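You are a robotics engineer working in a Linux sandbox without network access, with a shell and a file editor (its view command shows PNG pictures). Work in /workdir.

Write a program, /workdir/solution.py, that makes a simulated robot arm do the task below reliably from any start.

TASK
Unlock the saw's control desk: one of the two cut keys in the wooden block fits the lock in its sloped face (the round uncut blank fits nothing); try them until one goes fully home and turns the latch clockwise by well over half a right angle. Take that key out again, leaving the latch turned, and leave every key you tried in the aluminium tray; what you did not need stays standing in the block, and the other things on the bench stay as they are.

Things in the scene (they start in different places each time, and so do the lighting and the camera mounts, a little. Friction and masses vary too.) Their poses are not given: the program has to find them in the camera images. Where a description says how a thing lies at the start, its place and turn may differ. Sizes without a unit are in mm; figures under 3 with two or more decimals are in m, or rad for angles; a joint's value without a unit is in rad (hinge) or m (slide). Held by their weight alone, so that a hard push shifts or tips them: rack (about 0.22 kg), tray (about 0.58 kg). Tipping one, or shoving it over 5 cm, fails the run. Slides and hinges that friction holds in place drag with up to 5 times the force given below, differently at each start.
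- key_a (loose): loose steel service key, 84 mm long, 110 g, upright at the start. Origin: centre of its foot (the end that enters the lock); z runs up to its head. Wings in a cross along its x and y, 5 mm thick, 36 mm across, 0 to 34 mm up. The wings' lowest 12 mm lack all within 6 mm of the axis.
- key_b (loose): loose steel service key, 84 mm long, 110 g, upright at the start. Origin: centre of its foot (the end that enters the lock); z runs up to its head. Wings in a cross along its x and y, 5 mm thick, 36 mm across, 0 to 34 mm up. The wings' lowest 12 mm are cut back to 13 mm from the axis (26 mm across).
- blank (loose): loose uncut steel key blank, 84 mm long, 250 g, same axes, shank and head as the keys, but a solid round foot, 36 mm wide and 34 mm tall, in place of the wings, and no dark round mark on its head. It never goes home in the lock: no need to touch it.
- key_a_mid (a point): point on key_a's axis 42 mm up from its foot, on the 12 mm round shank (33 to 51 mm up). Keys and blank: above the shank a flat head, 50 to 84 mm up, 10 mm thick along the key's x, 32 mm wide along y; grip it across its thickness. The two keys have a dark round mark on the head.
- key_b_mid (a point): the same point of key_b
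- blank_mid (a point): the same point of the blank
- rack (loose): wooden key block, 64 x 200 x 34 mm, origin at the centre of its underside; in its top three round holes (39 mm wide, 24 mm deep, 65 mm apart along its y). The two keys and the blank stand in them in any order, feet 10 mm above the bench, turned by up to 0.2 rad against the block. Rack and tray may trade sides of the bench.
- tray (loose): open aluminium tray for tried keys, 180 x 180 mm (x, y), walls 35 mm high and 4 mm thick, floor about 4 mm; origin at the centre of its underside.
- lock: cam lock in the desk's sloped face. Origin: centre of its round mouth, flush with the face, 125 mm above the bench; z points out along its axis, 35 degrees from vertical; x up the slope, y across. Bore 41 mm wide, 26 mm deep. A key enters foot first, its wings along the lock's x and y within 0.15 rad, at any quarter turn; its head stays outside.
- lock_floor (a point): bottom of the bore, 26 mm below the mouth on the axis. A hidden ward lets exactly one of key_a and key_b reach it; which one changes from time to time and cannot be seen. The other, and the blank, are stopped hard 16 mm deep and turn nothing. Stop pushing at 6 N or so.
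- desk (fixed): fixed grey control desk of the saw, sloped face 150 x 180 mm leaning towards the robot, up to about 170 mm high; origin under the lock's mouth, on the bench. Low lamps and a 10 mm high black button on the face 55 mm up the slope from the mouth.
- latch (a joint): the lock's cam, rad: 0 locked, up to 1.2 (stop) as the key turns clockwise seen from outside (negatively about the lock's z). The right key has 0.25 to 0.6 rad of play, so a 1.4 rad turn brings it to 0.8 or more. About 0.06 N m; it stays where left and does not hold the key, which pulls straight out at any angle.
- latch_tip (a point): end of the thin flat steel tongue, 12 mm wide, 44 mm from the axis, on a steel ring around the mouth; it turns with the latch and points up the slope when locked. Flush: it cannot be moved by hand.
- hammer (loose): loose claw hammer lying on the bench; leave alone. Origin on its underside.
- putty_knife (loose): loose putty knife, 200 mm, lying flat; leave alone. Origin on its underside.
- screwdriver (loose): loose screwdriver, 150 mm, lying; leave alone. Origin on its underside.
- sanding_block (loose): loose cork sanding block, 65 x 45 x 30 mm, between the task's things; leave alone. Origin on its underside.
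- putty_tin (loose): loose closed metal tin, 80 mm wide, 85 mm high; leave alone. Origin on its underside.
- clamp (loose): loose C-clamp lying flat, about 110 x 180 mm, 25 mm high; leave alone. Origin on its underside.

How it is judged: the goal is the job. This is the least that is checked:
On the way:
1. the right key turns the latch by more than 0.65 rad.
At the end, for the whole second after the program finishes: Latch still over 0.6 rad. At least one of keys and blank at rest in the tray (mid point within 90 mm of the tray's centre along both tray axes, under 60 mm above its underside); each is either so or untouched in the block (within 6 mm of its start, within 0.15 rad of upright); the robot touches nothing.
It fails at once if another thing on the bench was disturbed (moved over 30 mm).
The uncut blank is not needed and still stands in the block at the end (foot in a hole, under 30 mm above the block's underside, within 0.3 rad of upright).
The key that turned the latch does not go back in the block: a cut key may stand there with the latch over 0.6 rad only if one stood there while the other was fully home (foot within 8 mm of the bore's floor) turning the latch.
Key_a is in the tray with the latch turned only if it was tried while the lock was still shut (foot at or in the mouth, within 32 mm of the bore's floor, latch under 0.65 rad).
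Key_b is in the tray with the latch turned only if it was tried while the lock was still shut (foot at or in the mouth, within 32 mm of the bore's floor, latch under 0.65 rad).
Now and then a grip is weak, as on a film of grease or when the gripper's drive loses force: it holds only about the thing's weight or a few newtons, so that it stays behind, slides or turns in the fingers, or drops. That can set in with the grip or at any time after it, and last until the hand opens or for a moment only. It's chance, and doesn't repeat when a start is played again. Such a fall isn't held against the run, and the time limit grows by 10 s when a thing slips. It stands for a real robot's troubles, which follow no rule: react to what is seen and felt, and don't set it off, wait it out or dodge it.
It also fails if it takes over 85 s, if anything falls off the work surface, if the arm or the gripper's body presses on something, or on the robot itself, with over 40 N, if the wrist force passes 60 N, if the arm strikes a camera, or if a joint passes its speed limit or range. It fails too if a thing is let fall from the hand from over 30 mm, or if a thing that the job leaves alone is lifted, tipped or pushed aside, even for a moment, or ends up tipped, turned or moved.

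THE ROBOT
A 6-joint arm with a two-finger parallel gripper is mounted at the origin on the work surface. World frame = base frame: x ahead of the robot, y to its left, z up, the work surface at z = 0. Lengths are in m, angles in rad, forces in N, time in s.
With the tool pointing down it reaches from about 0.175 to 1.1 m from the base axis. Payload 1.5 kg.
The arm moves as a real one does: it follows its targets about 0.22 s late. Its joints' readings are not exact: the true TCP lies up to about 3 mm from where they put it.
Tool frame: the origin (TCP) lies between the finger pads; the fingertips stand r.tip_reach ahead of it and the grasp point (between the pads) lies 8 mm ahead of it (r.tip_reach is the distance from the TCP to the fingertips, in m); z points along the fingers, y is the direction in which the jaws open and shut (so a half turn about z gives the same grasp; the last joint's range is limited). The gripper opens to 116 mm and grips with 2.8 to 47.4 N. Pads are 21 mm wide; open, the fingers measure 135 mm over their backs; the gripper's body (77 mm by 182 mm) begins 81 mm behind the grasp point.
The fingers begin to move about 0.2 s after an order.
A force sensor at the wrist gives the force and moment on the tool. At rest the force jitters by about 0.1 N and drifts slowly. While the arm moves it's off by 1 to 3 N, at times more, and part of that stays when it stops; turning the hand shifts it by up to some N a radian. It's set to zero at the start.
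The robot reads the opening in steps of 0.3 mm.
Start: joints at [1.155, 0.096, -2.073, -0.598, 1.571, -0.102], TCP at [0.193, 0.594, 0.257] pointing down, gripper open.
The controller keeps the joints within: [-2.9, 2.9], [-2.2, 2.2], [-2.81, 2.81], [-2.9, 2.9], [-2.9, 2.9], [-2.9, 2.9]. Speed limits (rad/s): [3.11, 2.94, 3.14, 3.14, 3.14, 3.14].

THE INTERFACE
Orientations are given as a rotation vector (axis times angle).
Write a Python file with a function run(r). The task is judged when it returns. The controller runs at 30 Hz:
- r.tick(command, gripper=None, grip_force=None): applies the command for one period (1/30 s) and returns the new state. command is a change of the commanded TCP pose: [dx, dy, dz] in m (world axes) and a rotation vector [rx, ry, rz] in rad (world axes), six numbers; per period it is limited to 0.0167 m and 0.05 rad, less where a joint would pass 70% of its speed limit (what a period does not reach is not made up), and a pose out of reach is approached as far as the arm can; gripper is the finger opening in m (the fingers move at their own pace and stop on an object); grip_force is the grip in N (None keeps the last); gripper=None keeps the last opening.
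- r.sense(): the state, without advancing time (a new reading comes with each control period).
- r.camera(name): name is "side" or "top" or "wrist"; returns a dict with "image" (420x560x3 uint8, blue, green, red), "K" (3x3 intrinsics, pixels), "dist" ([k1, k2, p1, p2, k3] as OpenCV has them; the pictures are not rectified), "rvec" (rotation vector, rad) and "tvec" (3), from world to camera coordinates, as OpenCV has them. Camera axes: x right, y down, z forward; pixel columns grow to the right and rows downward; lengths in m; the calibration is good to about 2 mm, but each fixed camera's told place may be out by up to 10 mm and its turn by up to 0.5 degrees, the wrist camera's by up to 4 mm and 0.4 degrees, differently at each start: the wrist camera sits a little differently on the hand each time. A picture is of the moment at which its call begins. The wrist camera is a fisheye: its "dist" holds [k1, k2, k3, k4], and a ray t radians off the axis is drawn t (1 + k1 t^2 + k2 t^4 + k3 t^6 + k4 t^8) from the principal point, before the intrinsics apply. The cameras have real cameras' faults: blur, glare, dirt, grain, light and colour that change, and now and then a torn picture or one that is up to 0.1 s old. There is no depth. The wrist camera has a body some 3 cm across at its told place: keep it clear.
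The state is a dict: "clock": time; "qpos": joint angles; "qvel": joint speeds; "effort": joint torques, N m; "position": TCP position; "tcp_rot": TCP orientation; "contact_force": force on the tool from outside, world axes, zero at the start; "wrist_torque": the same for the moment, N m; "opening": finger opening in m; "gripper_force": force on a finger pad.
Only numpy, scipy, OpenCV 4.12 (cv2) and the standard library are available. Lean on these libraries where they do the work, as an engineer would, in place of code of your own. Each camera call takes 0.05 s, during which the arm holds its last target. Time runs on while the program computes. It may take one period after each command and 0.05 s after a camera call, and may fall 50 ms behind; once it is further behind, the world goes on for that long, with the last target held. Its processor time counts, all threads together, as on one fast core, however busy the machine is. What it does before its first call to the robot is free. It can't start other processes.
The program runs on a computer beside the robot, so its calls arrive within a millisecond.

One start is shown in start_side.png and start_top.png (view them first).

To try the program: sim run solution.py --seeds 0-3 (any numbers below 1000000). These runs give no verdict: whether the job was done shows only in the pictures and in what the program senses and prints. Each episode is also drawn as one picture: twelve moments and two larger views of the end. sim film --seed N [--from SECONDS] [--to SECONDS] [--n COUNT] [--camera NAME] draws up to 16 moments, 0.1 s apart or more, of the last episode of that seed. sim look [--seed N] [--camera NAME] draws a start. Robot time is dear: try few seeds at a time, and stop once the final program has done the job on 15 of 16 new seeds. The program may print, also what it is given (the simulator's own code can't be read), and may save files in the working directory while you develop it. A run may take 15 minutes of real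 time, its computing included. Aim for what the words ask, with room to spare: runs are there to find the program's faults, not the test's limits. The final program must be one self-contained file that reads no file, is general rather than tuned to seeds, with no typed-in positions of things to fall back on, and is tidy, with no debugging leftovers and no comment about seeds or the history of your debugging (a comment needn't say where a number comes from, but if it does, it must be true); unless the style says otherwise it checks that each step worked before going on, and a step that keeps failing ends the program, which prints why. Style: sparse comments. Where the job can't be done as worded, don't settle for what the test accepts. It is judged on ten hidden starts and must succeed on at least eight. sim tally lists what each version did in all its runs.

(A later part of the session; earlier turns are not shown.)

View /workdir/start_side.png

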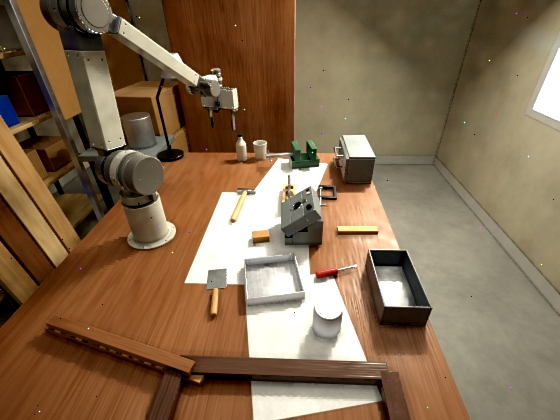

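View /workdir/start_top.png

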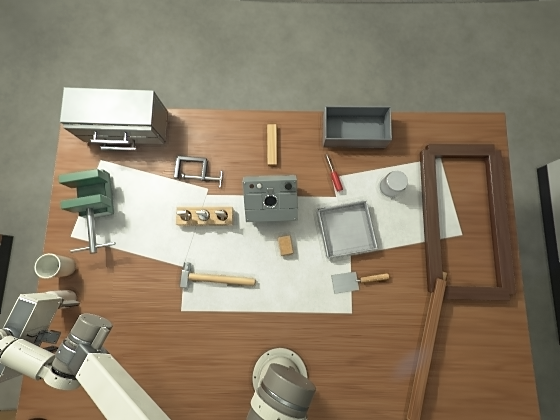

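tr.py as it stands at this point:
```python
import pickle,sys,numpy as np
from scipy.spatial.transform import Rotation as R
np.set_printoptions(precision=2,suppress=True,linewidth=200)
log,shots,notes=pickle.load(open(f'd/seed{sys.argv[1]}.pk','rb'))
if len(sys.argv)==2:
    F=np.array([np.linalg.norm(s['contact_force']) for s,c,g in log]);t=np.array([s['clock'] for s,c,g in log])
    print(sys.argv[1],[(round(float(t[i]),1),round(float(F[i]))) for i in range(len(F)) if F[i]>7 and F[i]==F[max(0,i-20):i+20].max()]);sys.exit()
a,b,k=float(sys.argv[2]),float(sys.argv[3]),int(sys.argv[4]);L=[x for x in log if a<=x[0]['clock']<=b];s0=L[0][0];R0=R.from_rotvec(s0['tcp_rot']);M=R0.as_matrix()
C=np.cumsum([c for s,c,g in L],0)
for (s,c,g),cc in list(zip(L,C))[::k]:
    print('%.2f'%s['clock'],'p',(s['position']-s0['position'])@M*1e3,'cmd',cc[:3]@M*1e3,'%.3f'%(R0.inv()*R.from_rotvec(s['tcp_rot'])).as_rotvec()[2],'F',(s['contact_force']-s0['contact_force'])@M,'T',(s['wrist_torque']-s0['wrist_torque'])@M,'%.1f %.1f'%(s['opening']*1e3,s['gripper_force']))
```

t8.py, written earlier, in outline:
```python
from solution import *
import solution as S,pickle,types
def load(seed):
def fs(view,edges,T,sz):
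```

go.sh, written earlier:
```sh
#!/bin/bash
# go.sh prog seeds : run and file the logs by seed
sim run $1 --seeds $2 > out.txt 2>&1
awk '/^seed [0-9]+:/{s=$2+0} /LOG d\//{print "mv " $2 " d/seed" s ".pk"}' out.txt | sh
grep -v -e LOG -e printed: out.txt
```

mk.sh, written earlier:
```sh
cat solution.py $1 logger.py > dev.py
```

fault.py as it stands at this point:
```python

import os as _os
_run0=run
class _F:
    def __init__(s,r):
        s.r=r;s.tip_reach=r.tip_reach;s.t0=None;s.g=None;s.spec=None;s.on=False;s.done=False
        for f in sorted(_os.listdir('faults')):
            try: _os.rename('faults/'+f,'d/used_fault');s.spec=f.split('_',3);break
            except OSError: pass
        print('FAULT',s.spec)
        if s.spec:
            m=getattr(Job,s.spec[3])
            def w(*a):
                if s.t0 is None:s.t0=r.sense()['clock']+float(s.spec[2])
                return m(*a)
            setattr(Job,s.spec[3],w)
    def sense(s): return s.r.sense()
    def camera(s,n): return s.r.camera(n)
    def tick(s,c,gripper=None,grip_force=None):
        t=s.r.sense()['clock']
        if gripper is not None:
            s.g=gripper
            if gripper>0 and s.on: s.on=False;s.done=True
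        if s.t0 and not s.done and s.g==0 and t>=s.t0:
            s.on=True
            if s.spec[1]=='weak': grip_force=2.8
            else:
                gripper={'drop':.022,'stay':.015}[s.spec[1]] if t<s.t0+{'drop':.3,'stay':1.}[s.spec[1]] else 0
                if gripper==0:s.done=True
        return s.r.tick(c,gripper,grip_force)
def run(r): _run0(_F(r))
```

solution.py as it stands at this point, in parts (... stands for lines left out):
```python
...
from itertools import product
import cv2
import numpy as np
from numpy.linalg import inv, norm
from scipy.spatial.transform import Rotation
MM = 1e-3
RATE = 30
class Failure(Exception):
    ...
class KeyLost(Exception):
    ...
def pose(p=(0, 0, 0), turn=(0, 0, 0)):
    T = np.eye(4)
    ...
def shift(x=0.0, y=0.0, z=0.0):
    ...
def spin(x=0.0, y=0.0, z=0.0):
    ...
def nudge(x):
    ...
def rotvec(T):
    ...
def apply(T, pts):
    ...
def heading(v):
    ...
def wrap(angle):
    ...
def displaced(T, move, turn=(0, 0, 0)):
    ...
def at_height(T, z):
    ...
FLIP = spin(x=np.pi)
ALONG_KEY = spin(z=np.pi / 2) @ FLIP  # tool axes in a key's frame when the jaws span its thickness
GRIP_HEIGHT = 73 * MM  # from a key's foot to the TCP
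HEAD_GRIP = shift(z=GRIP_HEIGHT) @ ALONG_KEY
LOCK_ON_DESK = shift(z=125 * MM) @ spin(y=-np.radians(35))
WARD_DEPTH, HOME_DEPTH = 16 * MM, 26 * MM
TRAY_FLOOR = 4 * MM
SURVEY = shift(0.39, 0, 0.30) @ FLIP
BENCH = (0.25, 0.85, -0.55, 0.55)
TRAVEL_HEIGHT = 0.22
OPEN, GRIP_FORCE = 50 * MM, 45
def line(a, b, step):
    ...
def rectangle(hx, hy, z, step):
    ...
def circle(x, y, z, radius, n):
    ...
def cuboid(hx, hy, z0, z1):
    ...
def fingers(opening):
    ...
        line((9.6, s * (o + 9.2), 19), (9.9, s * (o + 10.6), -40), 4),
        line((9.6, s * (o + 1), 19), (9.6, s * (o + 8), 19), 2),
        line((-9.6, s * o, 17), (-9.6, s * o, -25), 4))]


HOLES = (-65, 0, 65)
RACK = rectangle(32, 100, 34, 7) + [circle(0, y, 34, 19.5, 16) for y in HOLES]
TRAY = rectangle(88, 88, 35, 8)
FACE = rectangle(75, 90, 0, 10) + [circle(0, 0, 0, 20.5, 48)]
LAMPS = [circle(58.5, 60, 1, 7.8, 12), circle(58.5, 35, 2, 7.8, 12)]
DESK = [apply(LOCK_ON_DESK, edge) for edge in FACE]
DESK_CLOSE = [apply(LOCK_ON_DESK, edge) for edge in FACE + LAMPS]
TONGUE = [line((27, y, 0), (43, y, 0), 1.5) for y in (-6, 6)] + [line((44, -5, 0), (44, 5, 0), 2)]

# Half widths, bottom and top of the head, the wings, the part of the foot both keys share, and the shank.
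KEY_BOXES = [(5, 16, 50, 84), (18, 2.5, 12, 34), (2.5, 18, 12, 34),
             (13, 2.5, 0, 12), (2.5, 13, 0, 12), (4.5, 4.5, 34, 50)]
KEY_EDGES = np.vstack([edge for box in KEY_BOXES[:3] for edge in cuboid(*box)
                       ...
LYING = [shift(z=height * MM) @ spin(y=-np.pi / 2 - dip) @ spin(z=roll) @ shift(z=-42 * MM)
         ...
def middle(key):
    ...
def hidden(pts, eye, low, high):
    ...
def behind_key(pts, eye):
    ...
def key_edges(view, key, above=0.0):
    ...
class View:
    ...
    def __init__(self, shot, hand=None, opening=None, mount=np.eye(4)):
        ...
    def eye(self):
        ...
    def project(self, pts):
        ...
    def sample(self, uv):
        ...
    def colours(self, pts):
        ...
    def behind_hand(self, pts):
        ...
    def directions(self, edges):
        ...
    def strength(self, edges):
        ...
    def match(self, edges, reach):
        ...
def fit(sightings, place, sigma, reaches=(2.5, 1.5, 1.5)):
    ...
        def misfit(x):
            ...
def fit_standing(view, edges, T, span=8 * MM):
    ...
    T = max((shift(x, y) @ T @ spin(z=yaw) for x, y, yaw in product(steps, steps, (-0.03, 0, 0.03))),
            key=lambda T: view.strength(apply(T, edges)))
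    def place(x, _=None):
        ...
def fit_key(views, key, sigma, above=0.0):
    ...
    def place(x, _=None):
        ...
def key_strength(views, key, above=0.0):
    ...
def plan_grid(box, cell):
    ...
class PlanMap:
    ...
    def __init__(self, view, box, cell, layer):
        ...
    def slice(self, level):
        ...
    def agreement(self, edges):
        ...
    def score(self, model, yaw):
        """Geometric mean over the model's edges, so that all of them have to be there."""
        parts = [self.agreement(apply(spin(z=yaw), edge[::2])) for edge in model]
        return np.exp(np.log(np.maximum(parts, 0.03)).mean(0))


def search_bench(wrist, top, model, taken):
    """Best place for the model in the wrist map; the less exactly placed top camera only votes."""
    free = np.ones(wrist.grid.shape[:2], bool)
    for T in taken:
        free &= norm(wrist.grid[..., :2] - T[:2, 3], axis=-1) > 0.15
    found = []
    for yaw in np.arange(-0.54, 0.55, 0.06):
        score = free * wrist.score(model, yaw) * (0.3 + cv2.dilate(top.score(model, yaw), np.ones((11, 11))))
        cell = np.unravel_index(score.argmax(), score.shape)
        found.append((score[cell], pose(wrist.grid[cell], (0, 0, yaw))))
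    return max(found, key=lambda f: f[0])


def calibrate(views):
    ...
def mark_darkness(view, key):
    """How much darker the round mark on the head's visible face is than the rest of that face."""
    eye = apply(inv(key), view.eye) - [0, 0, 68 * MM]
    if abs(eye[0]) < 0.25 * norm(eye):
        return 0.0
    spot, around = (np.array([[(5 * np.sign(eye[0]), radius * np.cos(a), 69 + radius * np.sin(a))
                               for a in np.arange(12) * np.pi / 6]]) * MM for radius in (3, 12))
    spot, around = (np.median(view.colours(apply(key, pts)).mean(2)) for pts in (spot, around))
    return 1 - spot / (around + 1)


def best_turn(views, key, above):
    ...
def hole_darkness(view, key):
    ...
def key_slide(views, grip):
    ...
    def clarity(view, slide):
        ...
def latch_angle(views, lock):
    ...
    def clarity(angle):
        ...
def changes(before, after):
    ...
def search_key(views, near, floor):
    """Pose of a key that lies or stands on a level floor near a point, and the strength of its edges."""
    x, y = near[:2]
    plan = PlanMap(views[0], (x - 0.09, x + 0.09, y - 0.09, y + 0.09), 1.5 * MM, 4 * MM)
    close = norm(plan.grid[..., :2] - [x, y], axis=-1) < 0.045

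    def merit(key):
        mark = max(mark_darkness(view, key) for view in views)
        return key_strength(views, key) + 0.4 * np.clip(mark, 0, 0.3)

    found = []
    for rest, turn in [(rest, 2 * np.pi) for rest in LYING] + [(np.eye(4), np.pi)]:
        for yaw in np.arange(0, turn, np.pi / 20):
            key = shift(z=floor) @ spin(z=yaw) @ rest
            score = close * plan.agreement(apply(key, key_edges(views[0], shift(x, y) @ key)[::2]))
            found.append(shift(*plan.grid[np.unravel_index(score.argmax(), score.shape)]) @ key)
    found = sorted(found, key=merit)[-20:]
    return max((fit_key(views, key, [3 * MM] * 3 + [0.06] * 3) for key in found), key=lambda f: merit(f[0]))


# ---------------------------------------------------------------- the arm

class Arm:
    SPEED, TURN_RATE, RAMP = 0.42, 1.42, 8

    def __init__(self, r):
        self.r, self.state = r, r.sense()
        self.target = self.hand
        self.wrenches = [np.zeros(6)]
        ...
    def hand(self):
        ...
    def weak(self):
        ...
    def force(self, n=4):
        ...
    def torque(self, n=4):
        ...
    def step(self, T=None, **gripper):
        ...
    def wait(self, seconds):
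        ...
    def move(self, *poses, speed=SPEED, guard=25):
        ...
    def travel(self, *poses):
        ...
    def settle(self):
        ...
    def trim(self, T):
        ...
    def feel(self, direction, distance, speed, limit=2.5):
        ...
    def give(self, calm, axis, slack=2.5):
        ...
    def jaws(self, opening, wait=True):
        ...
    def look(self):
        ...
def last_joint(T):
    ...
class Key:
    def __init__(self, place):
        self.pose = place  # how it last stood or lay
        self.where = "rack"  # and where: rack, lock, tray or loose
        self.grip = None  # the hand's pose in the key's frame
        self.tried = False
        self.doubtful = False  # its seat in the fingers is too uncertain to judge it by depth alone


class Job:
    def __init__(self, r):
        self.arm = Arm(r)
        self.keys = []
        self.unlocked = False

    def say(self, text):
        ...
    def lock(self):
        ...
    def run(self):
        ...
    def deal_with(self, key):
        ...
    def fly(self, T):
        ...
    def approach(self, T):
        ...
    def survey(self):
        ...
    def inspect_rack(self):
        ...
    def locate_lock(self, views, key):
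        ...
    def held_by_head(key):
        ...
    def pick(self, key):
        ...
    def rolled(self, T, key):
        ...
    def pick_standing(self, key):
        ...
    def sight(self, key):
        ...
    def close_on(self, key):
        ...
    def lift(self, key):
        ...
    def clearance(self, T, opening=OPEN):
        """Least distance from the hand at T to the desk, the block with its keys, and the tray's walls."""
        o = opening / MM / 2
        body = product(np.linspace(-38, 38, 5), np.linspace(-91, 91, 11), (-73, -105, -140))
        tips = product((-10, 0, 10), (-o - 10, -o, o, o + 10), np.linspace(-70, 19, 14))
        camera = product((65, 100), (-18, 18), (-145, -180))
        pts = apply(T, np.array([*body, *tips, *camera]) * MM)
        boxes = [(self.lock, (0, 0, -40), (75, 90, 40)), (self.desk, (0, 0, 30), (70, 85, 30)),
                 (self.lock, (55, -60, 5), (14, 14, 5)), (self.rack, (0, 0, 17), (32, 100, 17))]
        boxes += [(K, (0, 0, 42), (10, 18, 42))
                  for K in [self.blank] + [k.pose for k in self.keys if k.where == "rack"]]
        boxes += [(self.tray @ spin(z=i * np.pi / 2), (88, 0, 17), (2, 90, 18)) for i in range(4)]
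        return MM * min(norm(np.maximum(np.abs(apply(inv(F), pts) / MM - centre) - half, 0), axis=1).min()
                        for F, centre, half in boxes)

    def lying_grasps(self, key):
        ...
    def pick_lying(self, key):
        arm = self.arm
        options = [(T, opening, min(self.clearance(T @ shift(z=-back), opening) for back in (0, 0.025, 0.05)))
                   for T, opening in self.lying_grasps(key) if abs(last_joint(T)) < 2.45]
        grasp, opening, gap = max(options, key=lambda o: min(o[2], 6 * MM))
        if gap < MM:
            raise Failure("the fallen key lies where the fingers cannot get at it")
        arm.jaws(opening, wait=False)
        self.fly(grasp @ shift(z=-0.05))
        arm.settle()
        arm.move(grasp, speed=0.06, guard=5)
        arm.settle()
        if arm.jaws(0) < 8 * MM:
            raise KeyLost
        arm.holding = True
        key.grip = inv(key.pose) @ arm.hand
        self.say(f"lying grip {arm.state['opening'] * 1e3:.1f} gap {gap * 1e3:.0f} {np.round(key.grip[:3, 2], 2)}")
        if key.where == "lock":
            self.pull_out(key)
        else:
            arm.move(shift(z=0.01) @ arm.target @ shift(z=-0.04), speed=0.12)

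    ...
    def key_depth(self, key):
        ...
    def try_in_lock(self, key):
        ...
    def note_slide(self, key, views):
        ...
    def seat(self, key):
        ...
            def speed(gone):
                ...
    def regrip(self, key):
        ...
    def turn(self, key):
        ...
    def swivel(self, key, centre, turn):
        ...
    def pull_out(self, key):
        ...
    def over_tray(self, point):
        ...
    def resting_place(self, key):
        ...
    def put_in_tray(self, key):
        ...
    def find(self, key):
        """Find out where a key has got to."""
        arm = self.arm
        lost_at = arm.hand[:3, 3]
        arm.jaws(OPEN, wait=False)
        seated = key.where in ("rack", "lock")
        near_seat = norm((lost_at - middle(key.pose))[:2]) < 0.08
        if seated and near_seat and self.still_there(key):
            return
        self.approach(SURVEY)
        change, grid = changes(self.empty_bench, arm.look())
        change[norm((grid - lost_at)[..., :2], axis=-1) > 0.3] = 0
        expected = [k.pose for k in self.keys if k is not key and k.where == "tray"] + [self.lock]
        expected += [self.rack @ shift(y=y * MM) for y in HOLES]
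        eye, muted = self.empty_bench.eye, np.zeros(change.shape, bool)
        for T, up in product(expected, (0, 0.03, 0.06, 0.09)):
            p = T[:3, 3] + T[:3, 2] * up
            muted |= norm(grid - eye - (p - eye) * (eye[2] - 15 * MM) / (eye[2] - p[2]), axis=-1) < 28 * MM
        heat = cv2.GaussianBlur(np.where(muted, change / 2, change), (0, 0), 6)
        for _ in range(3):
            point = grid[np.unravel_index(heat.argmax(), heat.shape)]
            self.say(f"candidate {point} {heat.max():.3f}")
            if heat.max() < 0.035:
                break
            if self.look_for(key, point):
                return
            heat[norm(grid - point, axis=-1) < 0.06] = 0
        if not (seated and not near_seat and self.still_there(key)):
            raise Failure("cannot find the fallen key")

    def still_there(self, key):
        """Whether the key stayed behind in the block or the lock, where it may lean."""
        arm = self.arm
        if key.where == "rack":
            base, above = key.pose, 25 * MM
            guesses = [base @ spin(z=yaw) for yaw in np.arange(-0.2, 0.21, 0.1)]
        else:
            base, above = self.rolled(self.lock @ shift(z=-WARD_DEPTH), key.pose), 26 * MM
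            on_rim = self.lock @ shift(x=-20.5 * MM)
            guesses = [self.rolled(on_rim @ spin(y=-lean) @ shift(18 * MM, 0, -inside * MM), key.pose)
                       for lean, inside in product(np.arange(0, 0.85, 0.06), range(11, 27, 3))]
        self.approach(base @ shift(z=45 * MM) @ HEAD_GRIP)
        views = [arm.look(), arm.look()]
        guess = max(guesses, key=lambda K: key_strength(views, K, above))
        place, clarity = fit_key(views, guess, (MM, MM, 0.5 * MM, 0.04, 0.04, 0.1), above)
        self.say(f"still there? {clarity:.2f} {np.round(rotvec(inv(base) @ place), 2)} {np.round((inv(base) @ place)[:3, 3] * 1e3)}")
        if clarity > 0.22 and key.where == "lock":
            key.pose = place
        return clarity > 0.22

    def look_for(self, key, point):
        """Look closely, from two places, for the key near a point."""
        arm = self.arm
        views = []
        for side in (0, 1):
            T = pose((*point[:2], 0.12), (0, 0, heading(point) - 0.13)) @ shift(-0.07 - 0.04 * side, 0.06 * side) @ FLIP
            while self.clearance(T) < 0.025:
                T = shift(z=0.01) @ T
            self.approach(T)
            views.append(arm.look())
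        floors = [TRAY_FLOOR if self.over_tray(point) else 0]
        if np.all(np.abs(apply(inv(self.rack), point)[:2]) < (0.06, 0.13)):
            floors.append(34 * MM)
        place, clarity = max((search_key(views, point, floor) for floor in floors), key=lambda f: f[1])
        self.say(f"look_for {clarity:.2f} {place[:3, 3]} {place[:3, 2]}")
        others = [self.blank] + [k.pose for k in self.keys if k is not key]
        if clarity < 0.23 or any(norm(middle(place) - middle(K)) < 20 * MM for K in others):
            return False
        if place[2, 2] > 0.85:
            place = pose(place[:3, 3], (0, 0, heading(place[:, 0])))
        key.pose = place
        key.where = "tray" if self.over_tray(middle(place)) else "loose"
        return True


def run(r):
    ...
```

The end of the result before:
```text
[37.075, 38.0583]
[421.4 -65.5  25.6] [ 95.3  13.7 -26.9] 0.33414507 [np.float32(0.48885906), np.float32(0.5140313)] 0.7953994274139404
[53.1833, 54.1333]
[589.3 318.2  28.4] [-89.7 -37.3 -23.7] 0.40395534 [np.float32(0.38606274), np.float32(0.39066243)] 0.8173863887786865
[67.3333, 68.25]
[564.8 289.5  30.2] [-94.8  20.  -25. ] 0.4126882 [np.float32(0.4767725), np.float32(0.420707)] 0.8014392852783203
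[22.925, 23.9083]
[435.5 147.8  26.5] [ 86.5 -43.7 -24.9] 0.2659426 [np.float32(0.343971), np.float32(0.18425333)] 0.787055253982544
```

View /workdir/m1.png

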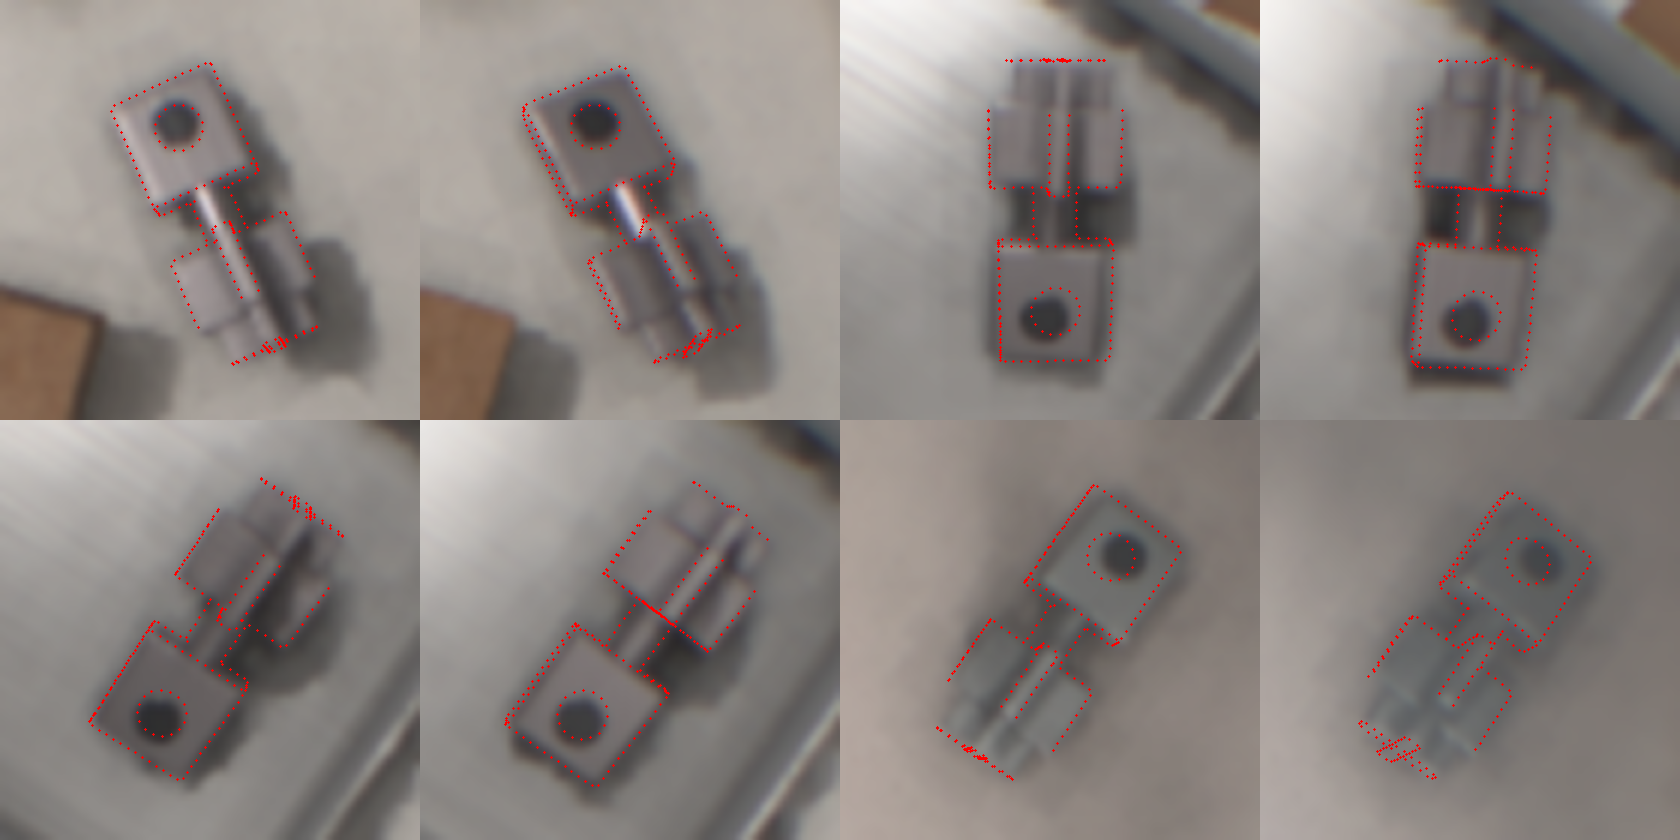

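```bash
cd /workdir; cat > e8.py <<'E'
exec(open('ed.py').read())
rep("69 + radius","70.5 + radius");rep("for radius in (3, 12)","for radius in (3, 11)");rep("[0, 0, 68 * MM]\n","[0, 0, 70 * MM]\n")
rep('''    return max((fit_key(views, key, [3 * MM] * 3 + [0.06] * 3) for key in found), key=lambda f: merit(f[0]))
''','''    key = max((fit_key(views, key, [3 * MM] * 3 + [0.06] * 3)[0] for key in found), key=merit)
    return key, merit(key)
''')
rep("near a point, and the strength of its edges.","near a point, and how clearly it shows.")
rep("clarity < 0.23 or","clarity < 0.25 or")
save()
E
python3 e8.py; sed -i "s/{'drop':.022,'stay':.015}/{'drop':.022,'stay':.015,'slide':.012}/; s/{'drop':.3,'stay':1.}/{'drop':.3,'stay':1.,'slide':.06}/" fault.py;  sh mk.sh fault.py; touch faults/{a_stay_0_pull_out,b_stay_0_pull_out};  ./go.sh dev.py 2,16 | grep -v -e drawn -e marks;  touch faults/{a_slide_1.2_seat,b_slide_0.8_try_in_lock,c_drop_0.75_try_in_lock,d_drop_1.0_put_in_tray};  ./go.sh dev.py 3,5,11,12 | grep -v -e drawn -e marks
```

```text
seed 2: ran (35.59 s, 0.64 s of it while the program computed)
  peaks (forces smoothed over 0.04 s; joint_speed as a share of its limit): {'wrist_N': 8.19, 'joint_speed': 0.56}
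    FAULT ['b', 'stay', '0', 'pull_out']
      7.0 s  sight rack clarity 0.36 [ 0.5  0.  -0. ]
      9.9 s  lift slide 0 force 45.0
     17.9 s  the key stops 26.6 mm deep
     21.0 s  turned 1.77 rad against 0.28 N m, stop felt: True, tongue seen at 1.24 rad
     22.4 s  the key is not where it should be
     23.2 s  still there? 0.32 [0.06 0.03 0.07] [-1. -1. -9.]
     24.3 s  sight lock clarity 0.33 [-0.2  0.2  0. ]
     33.4 s  placed clarity 0.32 [-0.5 -2.2  0.1]
     34.3 s  done: the latch is turned and the tried keys are in the tray
seed 16: ran (55.43 s, 0.64 s of it while the program computed)
  peaks (forces smoothed over 0.04 s; joint_speed as a share of its limit): {'wrist_N': 10.23, 'joint_speed': 0.5}
    FAULT ['a', 'stay', '0', 'pull_out']
      7.1 s  sight rack clarity 0.34 [ 0.2  0.  -0. ]
      9.9 s  lift slide 0 force 45.0
     16.9 s  the key stops 16.5 mm deep
     18.2 s  the key is not where it should be
     19.1 s  still there? 0.35 [ 0.   -0.69 -0.01] [10.  0.  7.]
     23.1 s  lying grip 31.8 gap 25 [-0.96 -0.01 -0.27]
     29.3 s  placed clarity 0.24 [-0.9  1.  -0.8]
     32.2 s  sight rack clarity 0.37 [-1.1 -0.2 -0. ]
     35.1 s  lift slide 0 force 45.0
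     43.3 s  the key stops 26.5 mm deep
     46.4 s  turned 1.77 rad against 0.16 N m, stop felt: True, tongue seen at 1.24 rad
     53.2 s  placed clarity 0.41 [-0.3 -0.3 -0. ]
     54.1 s  done: the latch is turned and the tried keys are in the tray
2 run
seed 3: ran (31.31 s, 0.56 s of it while the program computed)
  peaks (forces smoothed over 0.04 s; joint_speed as a share of its limit): {'wrist_N': 8.32, 'joint_speed': 0.65}
    FAULT ['a', 'slide', '1.2', 'seat']
      7.1 s  sight rack clarity 0.38 [-0.1 -0.  -0. ]
     10.1 s  lift slide 0 force 45.0
     17.2 s  the key stops 23.1 mm deep
     17.2 s  gripping the key afresh
     22.1 s  turned 1.73 rad against 0.11 N m, stop felt: True, tongue seen at 1.26 rad
     29.1 s  placed clarity 0.35 [-1.4 -0.4  0. ]
     30.0 s  done: the latch is turned and the tried keys are in the tray
seed 5: ran (30.5 s, 0.58 s of it while the program computed)
  peaks (forces smoothed over 0.04 s; joint_speed as a share of its limit): {'wrist_N': 9.97, 'joint_speed': 0.66}
    FAULT ['b', 'slide', '0.8', 'try_in_lock']
      7.1 s  sight rack clarity 0.36 [ 0.3  0.4 -0. ]
     10.1 s  lift slide 0 force 45.0
     12.8 s  the key slid 7 mm in the fingers
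     18.6 s  the key stops 27.8 mm deep
     21.6 s  turned 1.75 rad against 0.23 N m, stop felt: True, tongue seen at 1.20 rad
     28.4 s  placed clarity 0.43 [-0.6 -1.1 -0. ]
     29.2 s  done: the latch is turned and the tried keys are in the tray
seed 11: stopped at 85.00 s: out of time (85.0 s, 5.87 s of it while the program computed)
  peaks (forces smoothed over 0.04 s; joint_speed as a share of its limit): {'wrist_N': 50.17, 'joint_speed': 0.61}
    FAULT ['c', 'drop', '0.75', 'try_in_lock']
      6.9 s  sight rack clarity 0.38 [ 0.3  0.3 -0. ]
      9.8 s  lift slide 0 force 45.0
     11.8 s  the key is not where it should be
     13.7 s  candidate [ 0.445 -0.046  0.015] 0.110
     16.2 s  look_for 0.49 [0.42316851 0.01040723 0.01465538] [ 0.17614983 -0.98436005 -0.00255681]
     22.5 s  the key is not where it should be
     25.2 s  candidate [ 0.445 -0.043  0.015] 0.112
     27.6 s  look_for 0.49 [0.42325284 0.0106076  0.01457726] [ 0.17383238 -0.98469362 -0.01267964]
     34.0 s  the key is not where it should be
     36.6 s  candidate [ 0.433 -0.04   0.015] 0.108
     39.1 s  look_for 0.48 [0.425862   0.01114441 0.01309541] [ 0.04224048 -0.99909426 -0.00513864]
     45.1 s  the key is not where it should be
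     47.6 s  candidate [ 0.43  -0.04   0.015] 0.110
     50.1 s  look_for 0.45 [0.41714346 0.0106585  0.0147981 ] [ 0.15657527 -0.9874964  -0.01830427]
     56.6 s  the key is not where it should be
     59.2 s  candidate [ 0.37  -0.013  0.015] 0.126
     63.3 s  look_for 0.39 [0.41154731 0.01558796 0.01328835] [ 0.04505324 -0.99896649  0.00601315]
     70.7 s  the key is not where it should be
     74.0 s  candidate [ 0.37  -0.01   0.015] 0.137
     78.0 s  look_for 0.36 [0.41226666 0.01703423 0.0141554 ] [ 3.25340730e-03 -9.99994445e-01 -7.24559694e-04]
seed 12: ran (31.22 s, 1.38 s of it while the program computed)
  peaks (forces smoothed over 0.04 s; joint_speed as a share of its limit): {'wrist_N': 9.83, 'joint_speed': 0.58}
    FAULT ['d', 'drop', '1.0', 'put_in_tray']
      6.8 s  sight rack clarity 0.38 [-0.2 -0.2 -0. ]
      9.7 s  lift slide 0 force 44.9
     17.8 s  the key stops 26.9 mm deep
     20.9 s  turned 1.77 rad against 0.27 N m, stop felt: True, tongue seen at 1.26 rad
     23.8 s  the key is not where it should be
     25.5 s  candidate [ 0.493 -0.202  0.015] 0.162
     28.1 s  look_for 0.46 [ 0.49401312 -0.19797547  0.00540704] [ 0.00244404 -0.00144013  0.99999598]
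     29.9 s  done: the latch is turned and the tried keys are in the tray
4 run
```

```bash
cd /workdir; python3 tr.py 11 19.5 22.6 4; python3 tr.py 11; python3 -c "
import cv2,numpy as np,pickle
sh=[c for n,s,c in pickle.load(open('d/seed11.pk','rb'))[1] if n=='wrist'];print(len(sh))
cv2.imwrite('m1.png',np.hstack([cv2.resize(sh[i]['image'][70:270,180:380],None,fx=3,fy=3,interpolation=cv2.INTER_CUBIC) for i in (2,12,24)]))"
```

View /workdir/m1.png

```text
19.52 p [0. 0. 0.] cmd [-4.15  0.06  5.07] 0.000 F [0. 0. 0.] T [0. 0. 0.] 45.9 0.0
19.65 p [-25.69  -0.98  32.92] cmd [-10.36   0.15  12.68] -0.006 F [-1.75  1.64 -0.25] T [ 0.03 -0.05 -0.02] 45.9 0.0
19.78 p [-39.99  -2.45  52.88] cmd [-10.36   0.15  12.68] -0.007 F [-1.65  1.22  1.04] T [ 0.04 -0.04 -0.  ] 45.9 0.0
19.92 p [-46.14  -1.47  58.22] cmd [-10.36   0.15  12.68] -0.011 F [-0.75  0.75 -0.1 ] T [ 0.04 -0.01 -0.  ] 45.9 0.0
20.05 p [-49.25  -1.02  59.06] cmd [-10.36   0.15  12.68] -0.012 F [-0.56  0.53 -0.01] T [ 0.04 -0.01  0.  ] 45.9 0.0
20.18 p [-50.77  -1.38  59.89] cmd [-10.36   0.15  12.68] -0.011 F [-0.44  0.67 -0.1 ] T [ 0.05 -0.    0.01] 45.9 0.0
20.32 p [-51.48  -1.71  60.58] cmd [-10.35   0.15  13.4 ] -0.010 F [-0.43  0.78  0.17] T [ 0.04 -0.01  0.  ] 45.9 0.0
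20.45 p [-51.9   -1.73  61.23] cmd [-10.28   0.17  17.73] -0.010 F [-0.63  0.88  0.23] T [ 0.05 -0.    0.  ] 45.9 0.0
20.58 p [-52.78  -1.99  63.34] cmd [-10.15   0.2   25.18] -0.010 F [-0.78  0.73  0.25] T [0.04 0.01 0.01] 45.9 0.0
20.72 p [-53.64  -2.58  68.45] cmd [-10.01   0.23  32.87] -0.007 F [-0.97 -0.14  0.95] T [ 0.05 -0.   -0.01] 45.9 0.0
20.85 p [-52.93  -2.48  76.26] cmd [-9.88  0.26 40.56] -0.007 F [-1.03  0.72 -0.23] T [ 0.04 -0.    0.  ] 45.9 0.0
20.98 p [-52.09  -2.12  84.35] cmd [-9.75  0.28 48.25] -0.009 F [ 0.46  0.12 -1.41] T [ 0.1   0.04 -0.  ] 45.9 0.9
21.12 p [-52.34   1.45  87.4 ] cmd [-10.1   -0.03  31.33] -0.013 F [ 10.24   0.99 -24.15] T [0.7  2.3  0.26] 45.9 12.4
21.25 p [-51.14  -0.04  87.94] cmd [-10.1   -0.03  31.33] -0.011 F [  5.69   1.14 -13.16] T [0.42 1.25 0.13] 45.9 6.8
21.38 p [-49.8   -1.99  87.76] cmd [-10.1   -0.03  31.33] -0.010 F [ 1.37  1.86 -4.43] T [-0.08  0.5   0.06] 45.9 2.1
21.52 p [-49.59  -3.54  87.46] cmd [-10.1   -0.03  31.33] -0.009 F [ 0.29  1.53 -1.92] T [-0.07  0.29  0.04] 45.9 1.0
21.65 p [-50.02  -4.52  85.72] cmd [-10.1   -0.03  31.33] -0.007 F [-0.3   0.35  0.97] T [ 0.04 -0.01  0.01] 45.9 0.0
21.78 p [-51.03  -3.03  82.38] cmd [-10.1   -0.03  31.33] -0.008 F [-0.43  0.08  0.93] T [ 0.05 -0.01  0.01] 45.9 0.0
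21.92 p [-51.51  -2.34  80.73] cmd [-10.1   -0.03  31.33] -0.008 F [-0.03  0.93  0.57] T [ 0.04 -0.    0.  ] 45.9 0.0
22.05 p [-51.63  -2.26  80.3 ] cmd [-10.1   -0.03  31.33] -0.008 F [-0.32  0.65  0.69] T [ 0.04 -0.    0.01] 44.4 0.0
22.18 p [-51.67  -2.17  80.1 ] cmd [-10.1   -0.03  31.33] -0.008 F [-0.32  0.63  0.2 ] T [ 0.04 -0.01 -0.01] 29.7 0.0
22.32 p [-51.69  -2.11  80.01] cmd [-10.1   -0.03  31.33] -0.008 F [-0.32  0.82  0.5 ] T [ 0.05 -0.   -0.01] 12.3 0.0
22.45 p [-51.69  -2.08  79.96] cmd [-10.1   -0.03  31.33] -0.008 F [-0.55  0.83  0.35] T [0.05 0.   0.  ] 0.9 0.0
22.58 p [-51.69  -2.07  79.95] cmd [-9.06 -0.04 30.06] -0.008 F [-0.49  0.75  0.3 ] T [ 0.03 -0.01  0.  ] 0.6 0.0
11 [(21.1, 29), (32.5, 27), (43.8, 40), (55.1, 37), (68.9, 56), (83.5, 49)]
29
```

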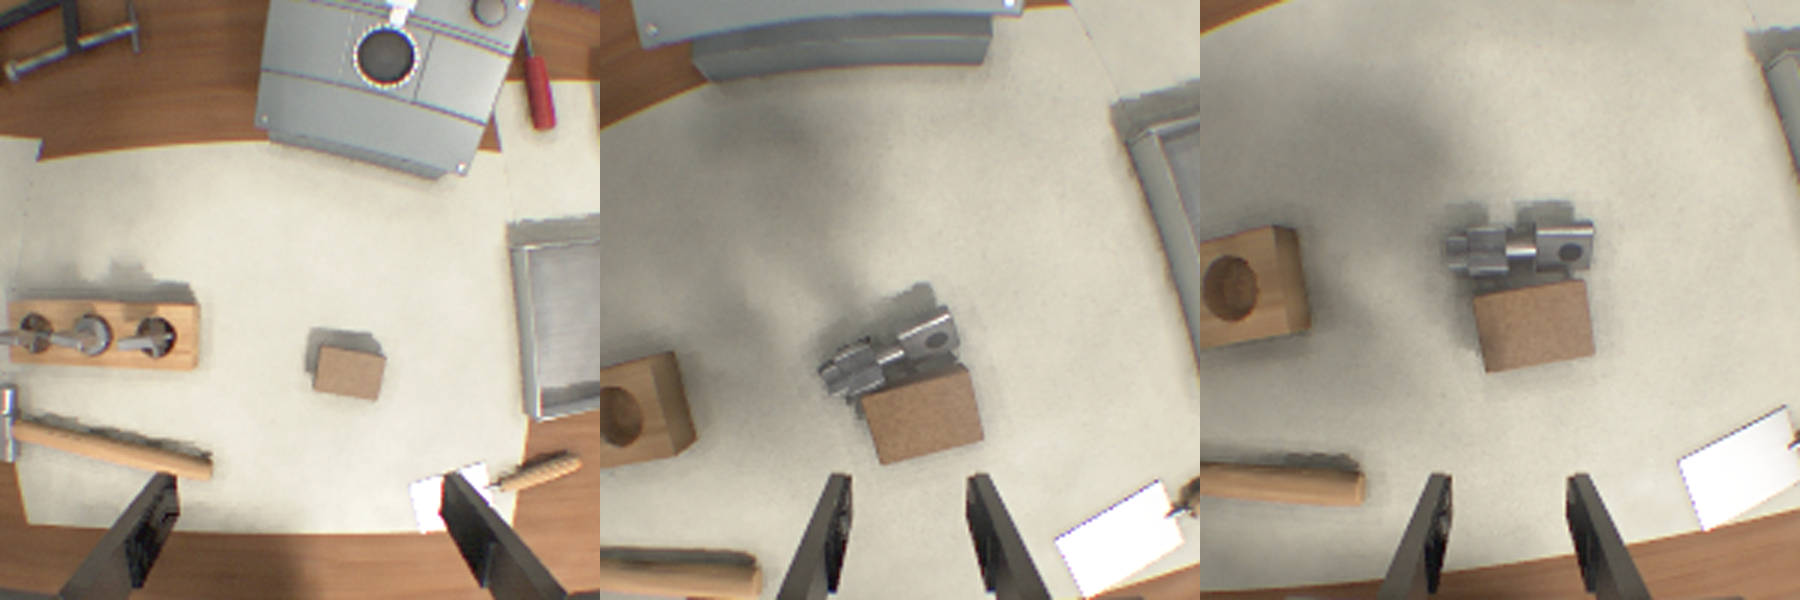

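```bash
cd /workdir; cat > e9.py <<'E'
exec(open('ed.py').read())
rep("TRAY = rectangle(88, 88, 35, 8)\n","TRAY = rectangle(88, 88, 35, 8)\nCORK = rectangle(32.5, 22.5, 30, 2.5)\n")
rep('''

# ---------------------------------------------------------------- the arm''','''

def search_cork(view, near):
    """Pose of the sanding block if it lies near a point, else None."""
    x, y = near[:2]
    plan = PlanMap(view, (x - 0.16, x + 0.16, y - 0.16, y + 0.16), 2 * MM, 30 * MM)
    colour = cv2.blur(view.colours(plan.grid + [0, 0, 30 * MM]), (13, 13))
    brown = colour[..., 2] > 1.15 * colour[..., 0]
    score, T = max((plan.best(brown * plan.score(CORK, yaw), yaw) for yaw in np.arange(0, np.pi, 0.08)),
                   key=lambda f: f[0])
    print('cork',score,T[:2,3])
    return T if score > 0.4 else None


# ---------------------------------------------------------------- the arm''')
rep('''        return np.exp(np.log(np.maximum(parts, 0.03)).mean(0))
''','''        return np.exp(np.log(np.maximum(parts, 0.03)).mean(0))

    def best(self, score, yaw=0.0):
        """The highest of a map of scores, and the pose that it stands for."""
        cell = np.unravel_index(score.argmax(), score.shape)
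        return score[cell], pose(self.grid[cell], (0, 0, yaw))
''')
rep('''        cell = np.unravel_index(score.argmax(), score.shape)
        found.append((score[cell], pose(wrist.grid[cell], (0, 0, yaw))))
''','''        found.append(wrist.best(score, yaw))
''')
rep("found.append(shift(*plan.grid[np.unravel_index(score.argmax(), score.shape)]) @ key)","found.append(plan.best(score)[1] @ key)")
rep('''        self.unlocked = False
''','''        self.cork = None
        self.unlocked = False
''')
rep('''        key.pose = place
        key.where = "tray"''','''        key.pose, self.cork = place, search_cork(views[0], middle(place))
        key.where = "tray"''')
rep('''        return MM * min(''','''        if self.cork is not None:
            boxes.append((self.cork, (0, 0, 15), (34, 24, 16)))
        return MM * min(''')
rep("to the desk, the block with its keys, and the tray's walls.","to the things whose places are known.")
rep('''        self.tried = False
        self.doubtful''','''        self.bumped = []  # hand poses at which reaching for it met an obstacle
        self.tried = False
        self.doubtful''')
rep('''                   for T, opening in self.lying_grasps(key) if abs(last_joint(T)) < 2.45]
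        grasp, opening, gap = max(options, key=lambda o: min(o[2], 6 * MM))
''','''                   for T, opening in self.lying_grasps(key) if abs(last_joint(T)) < 2.45
                   and not any(norm(T[:3, 3] - B[:3, 3]) < 15 * MM and abs(T[:3, 1] @ B[:3, 1]) > 0.8
                               for B in key.bumped)]
        grasp, opening, gap = max(options, key=lambda o: min(o[2], 6 * MM), default=(None, None, 0))
''')
rep('''        arm.move(grasp, speed=0.06, guard=5)
        arm.settle()
        if arm.jaws(0) < 8 * MM:
            raise KeyLost
''','''        clear = arm.move(grasp, speed=0.04, guard=4)
        arm.settle()
        if not clear or arm.jaws(0) < 8 * MM:
            key.bumped.append(grasp)
            arm.jaws(opening)
            arm.travel(grasp @ shift(z=-0.05))
            raise KeyLost
''')
rep("self.fly(grasp @ shift(z=-0.05))","self.fly(grasp @ shift(z=-0.045))")
rep('''        if seated and near_seat and self.still_there(key):
            return
''','''        if seated and near_seat and self.still_there(key):
            return
        if not seated and key.bumped and near_seat and self.look_for(key, middle(key.pose)):
            return
''')
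save()
E
python3 e9.py; cat > t14.py <<'E'
from t8 import *
for seed,i,pt in ((11,13,(.43,-.03)),(11,17,(.43,-.03)),(12,16,(.49,-.2))):
    log,V,T,_=load(seed);print(T[i]);search_cork(V[i],np.array(pt))
E
python3 t14.py; sh mk.sh fault.py; touch faults/{a_drop_0.75_try_in_lock,b_drop_0.75_try_in_lock,c_drop_0.75_try_in_lock};  ./go.sh dev.py 4,11,13 | grep -v -e drawn -e marks
```

```text
16.2167
cork 0.63442177 [ 0.4 -0. ]
36.65
cork 0.59644735 [ 0.4 -0. ]
27.1917
cork 0.28024843 [ 0.4 -0.3]
seed 4: ran (18.71 s, 1.46 s of it while the program computed)
  peaks (forces smoothed over 0.04 s; joint_speed as a share of its limit): {'wrist_N': 2.34, 'joint_speed': 0.47}
    FAULT ['a', 'drop', '0.75', 'try_in_lock']
      7.2 s  sight rack clarity 0.41 [ 0.3  1.1 -0. ]
     10.0 s  lift slide 0 force 45.0
     12.0 s  the key is not where it should be
     13.9 s  candidate [ 0.58  -0.043  0.015] 0.189
     16.5 s  look_for 0.50 [ 0.5916733  -0.00419651  0.0238273 ] [-0.29954579 -0.91621762 -0.26611574]
    cork 0.33228302 [0.45509238 0.00732235]
     16.5 s  stopped: the fallen key lies where the fingers cannot get at it
seed 11: stopped at 85.00 s: out of time (85.0 s, 3.12 s of it while the program computed)
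  peaks (forces smoothed over 0.04 s; joint_speed as a share of its limit): {'wrist_N': 24.87, 'joint_speed': 0.54}
    FAULT ['b', 'drop', '0.75', 'try_in_lock']
      6.9 s  sight rack clarity 0.38 [ 0.2  0.3 -0. ]
      9.8 s  lift slide 0 force 45.0
     11.7 s  the key is not where it should be
     13.7 s  candidate [ 0.442 -0.049  0.015] 0.115
     16.2 s  look_for 0.47 [0.42577765 0.00564688 0.01331743] [ 0.12112249 -0.99259874  0.00877924]
    cork 0.6539888 [ 0.38886479 -0.04204227]
     21.1 s  lying grip 83.8 gap 18 [-0.72  0.7  -0.01]
     28.7 s  placed clarity 0.38 [-0.9  1.7 -0.7]
     31.1 s  look_for 0.45 [ 0.51269363 -0.24813805  0.01795726] [-0.98324756 -0.18163468 -0.01526706]
    cork 0.24230248 [ 0.33539723 -0.27976671]
     36.5 s  lying grip 17.6 gap 18 [-0.55  0.51 -0.66]
     43.2 s  placed clarity 0.14 [0.1 0.9 0.2]
     46.2 s  look_for 0.37 [ 0.47463596 -0.25678374  0.00368888] [ 0.00476928 -0.01397885  0.99989092]
    cork 0.2848182 [ 0.35663596 -0.26678374]
     48.9 s  sight loose clarity 0.30 [-0.6 -0.5  0. ]
     51.7 s  lift slide 0 force 45.0
     59.4 s  the key stops 17.2 mm deep
     62.9 s  turned 1.95 rad against 0.02 N m, stop felt: False, tongue seen at 0.06 rad
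     72.4 s  placed clarity 0.33 [ 1.4  1.1 -0. ]
     75.1 s  sight rack clarity 0.38 [ 0.7 -0.1 -0. ]
     78.0 s  lift slide 0 force 45.0
seed 13: ran (69.38 s, 2.25 s of it while the program computed)
  peaks (forces smoothed over 0.04 s; joint_speed as a share of its limit): {'wrist_N': 29.6, 'joint_speed': 0.67}
    FAULT ['c', 'drop', '0.75', 'try_in_lock']
      6.7 s  sight rack clarity 0.37 [0.4 0.1 0. ]
      9.6 s  lift slide 0 force 45.0
     11.6 s  the key is not where it should be
     13.6 s  candidate [ 0.496 -0.037  0.015] 0.168
     16.0 s  look_for 0.50 [0.48173318 0.0203098  0.0137397 ] [ 0.27460661 -0.96133069  0.02084523]
    cork 0.63645273 [0.44326666 0.04393391]
     22.2 s  lying grip 20.9 gap 13 [-0.75  0.66 -0.02]
     29.8 s  placed clarity 0.27 [0.  1.3 0.6]
     32.0 s  look_for 0.40 [ 0.48630176 -0.28649405  0.02337749] [-0.99153402  0.11977574 -0.05014048]
    cork 0.24243657 [ 0.33265733 -0.27546347]
     37.4 s  lying grip 9.7 gap 22 [ 0.    0.76 -0.65]
     44.3 s  placed clarity 0.36 [0.2 1.5 0.4]
     46.0 s  sight loose clarity 0.38 [-0.1 -0.8  0. ]
     48.5 s  lift slide 0 force 45.0
     57.3 s  the key stops 26.4 mm deep
     60.4 s  turned 1.75 rad against 0.20 N m, stop felt: True, tongue seen at 1.26 rad
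     67.2 s  placed clarity 0.33 [ 0.1 -0.4  0.1]
     68.1 s  done: the latch is turned and the tried keys are in the tray
3 run
```

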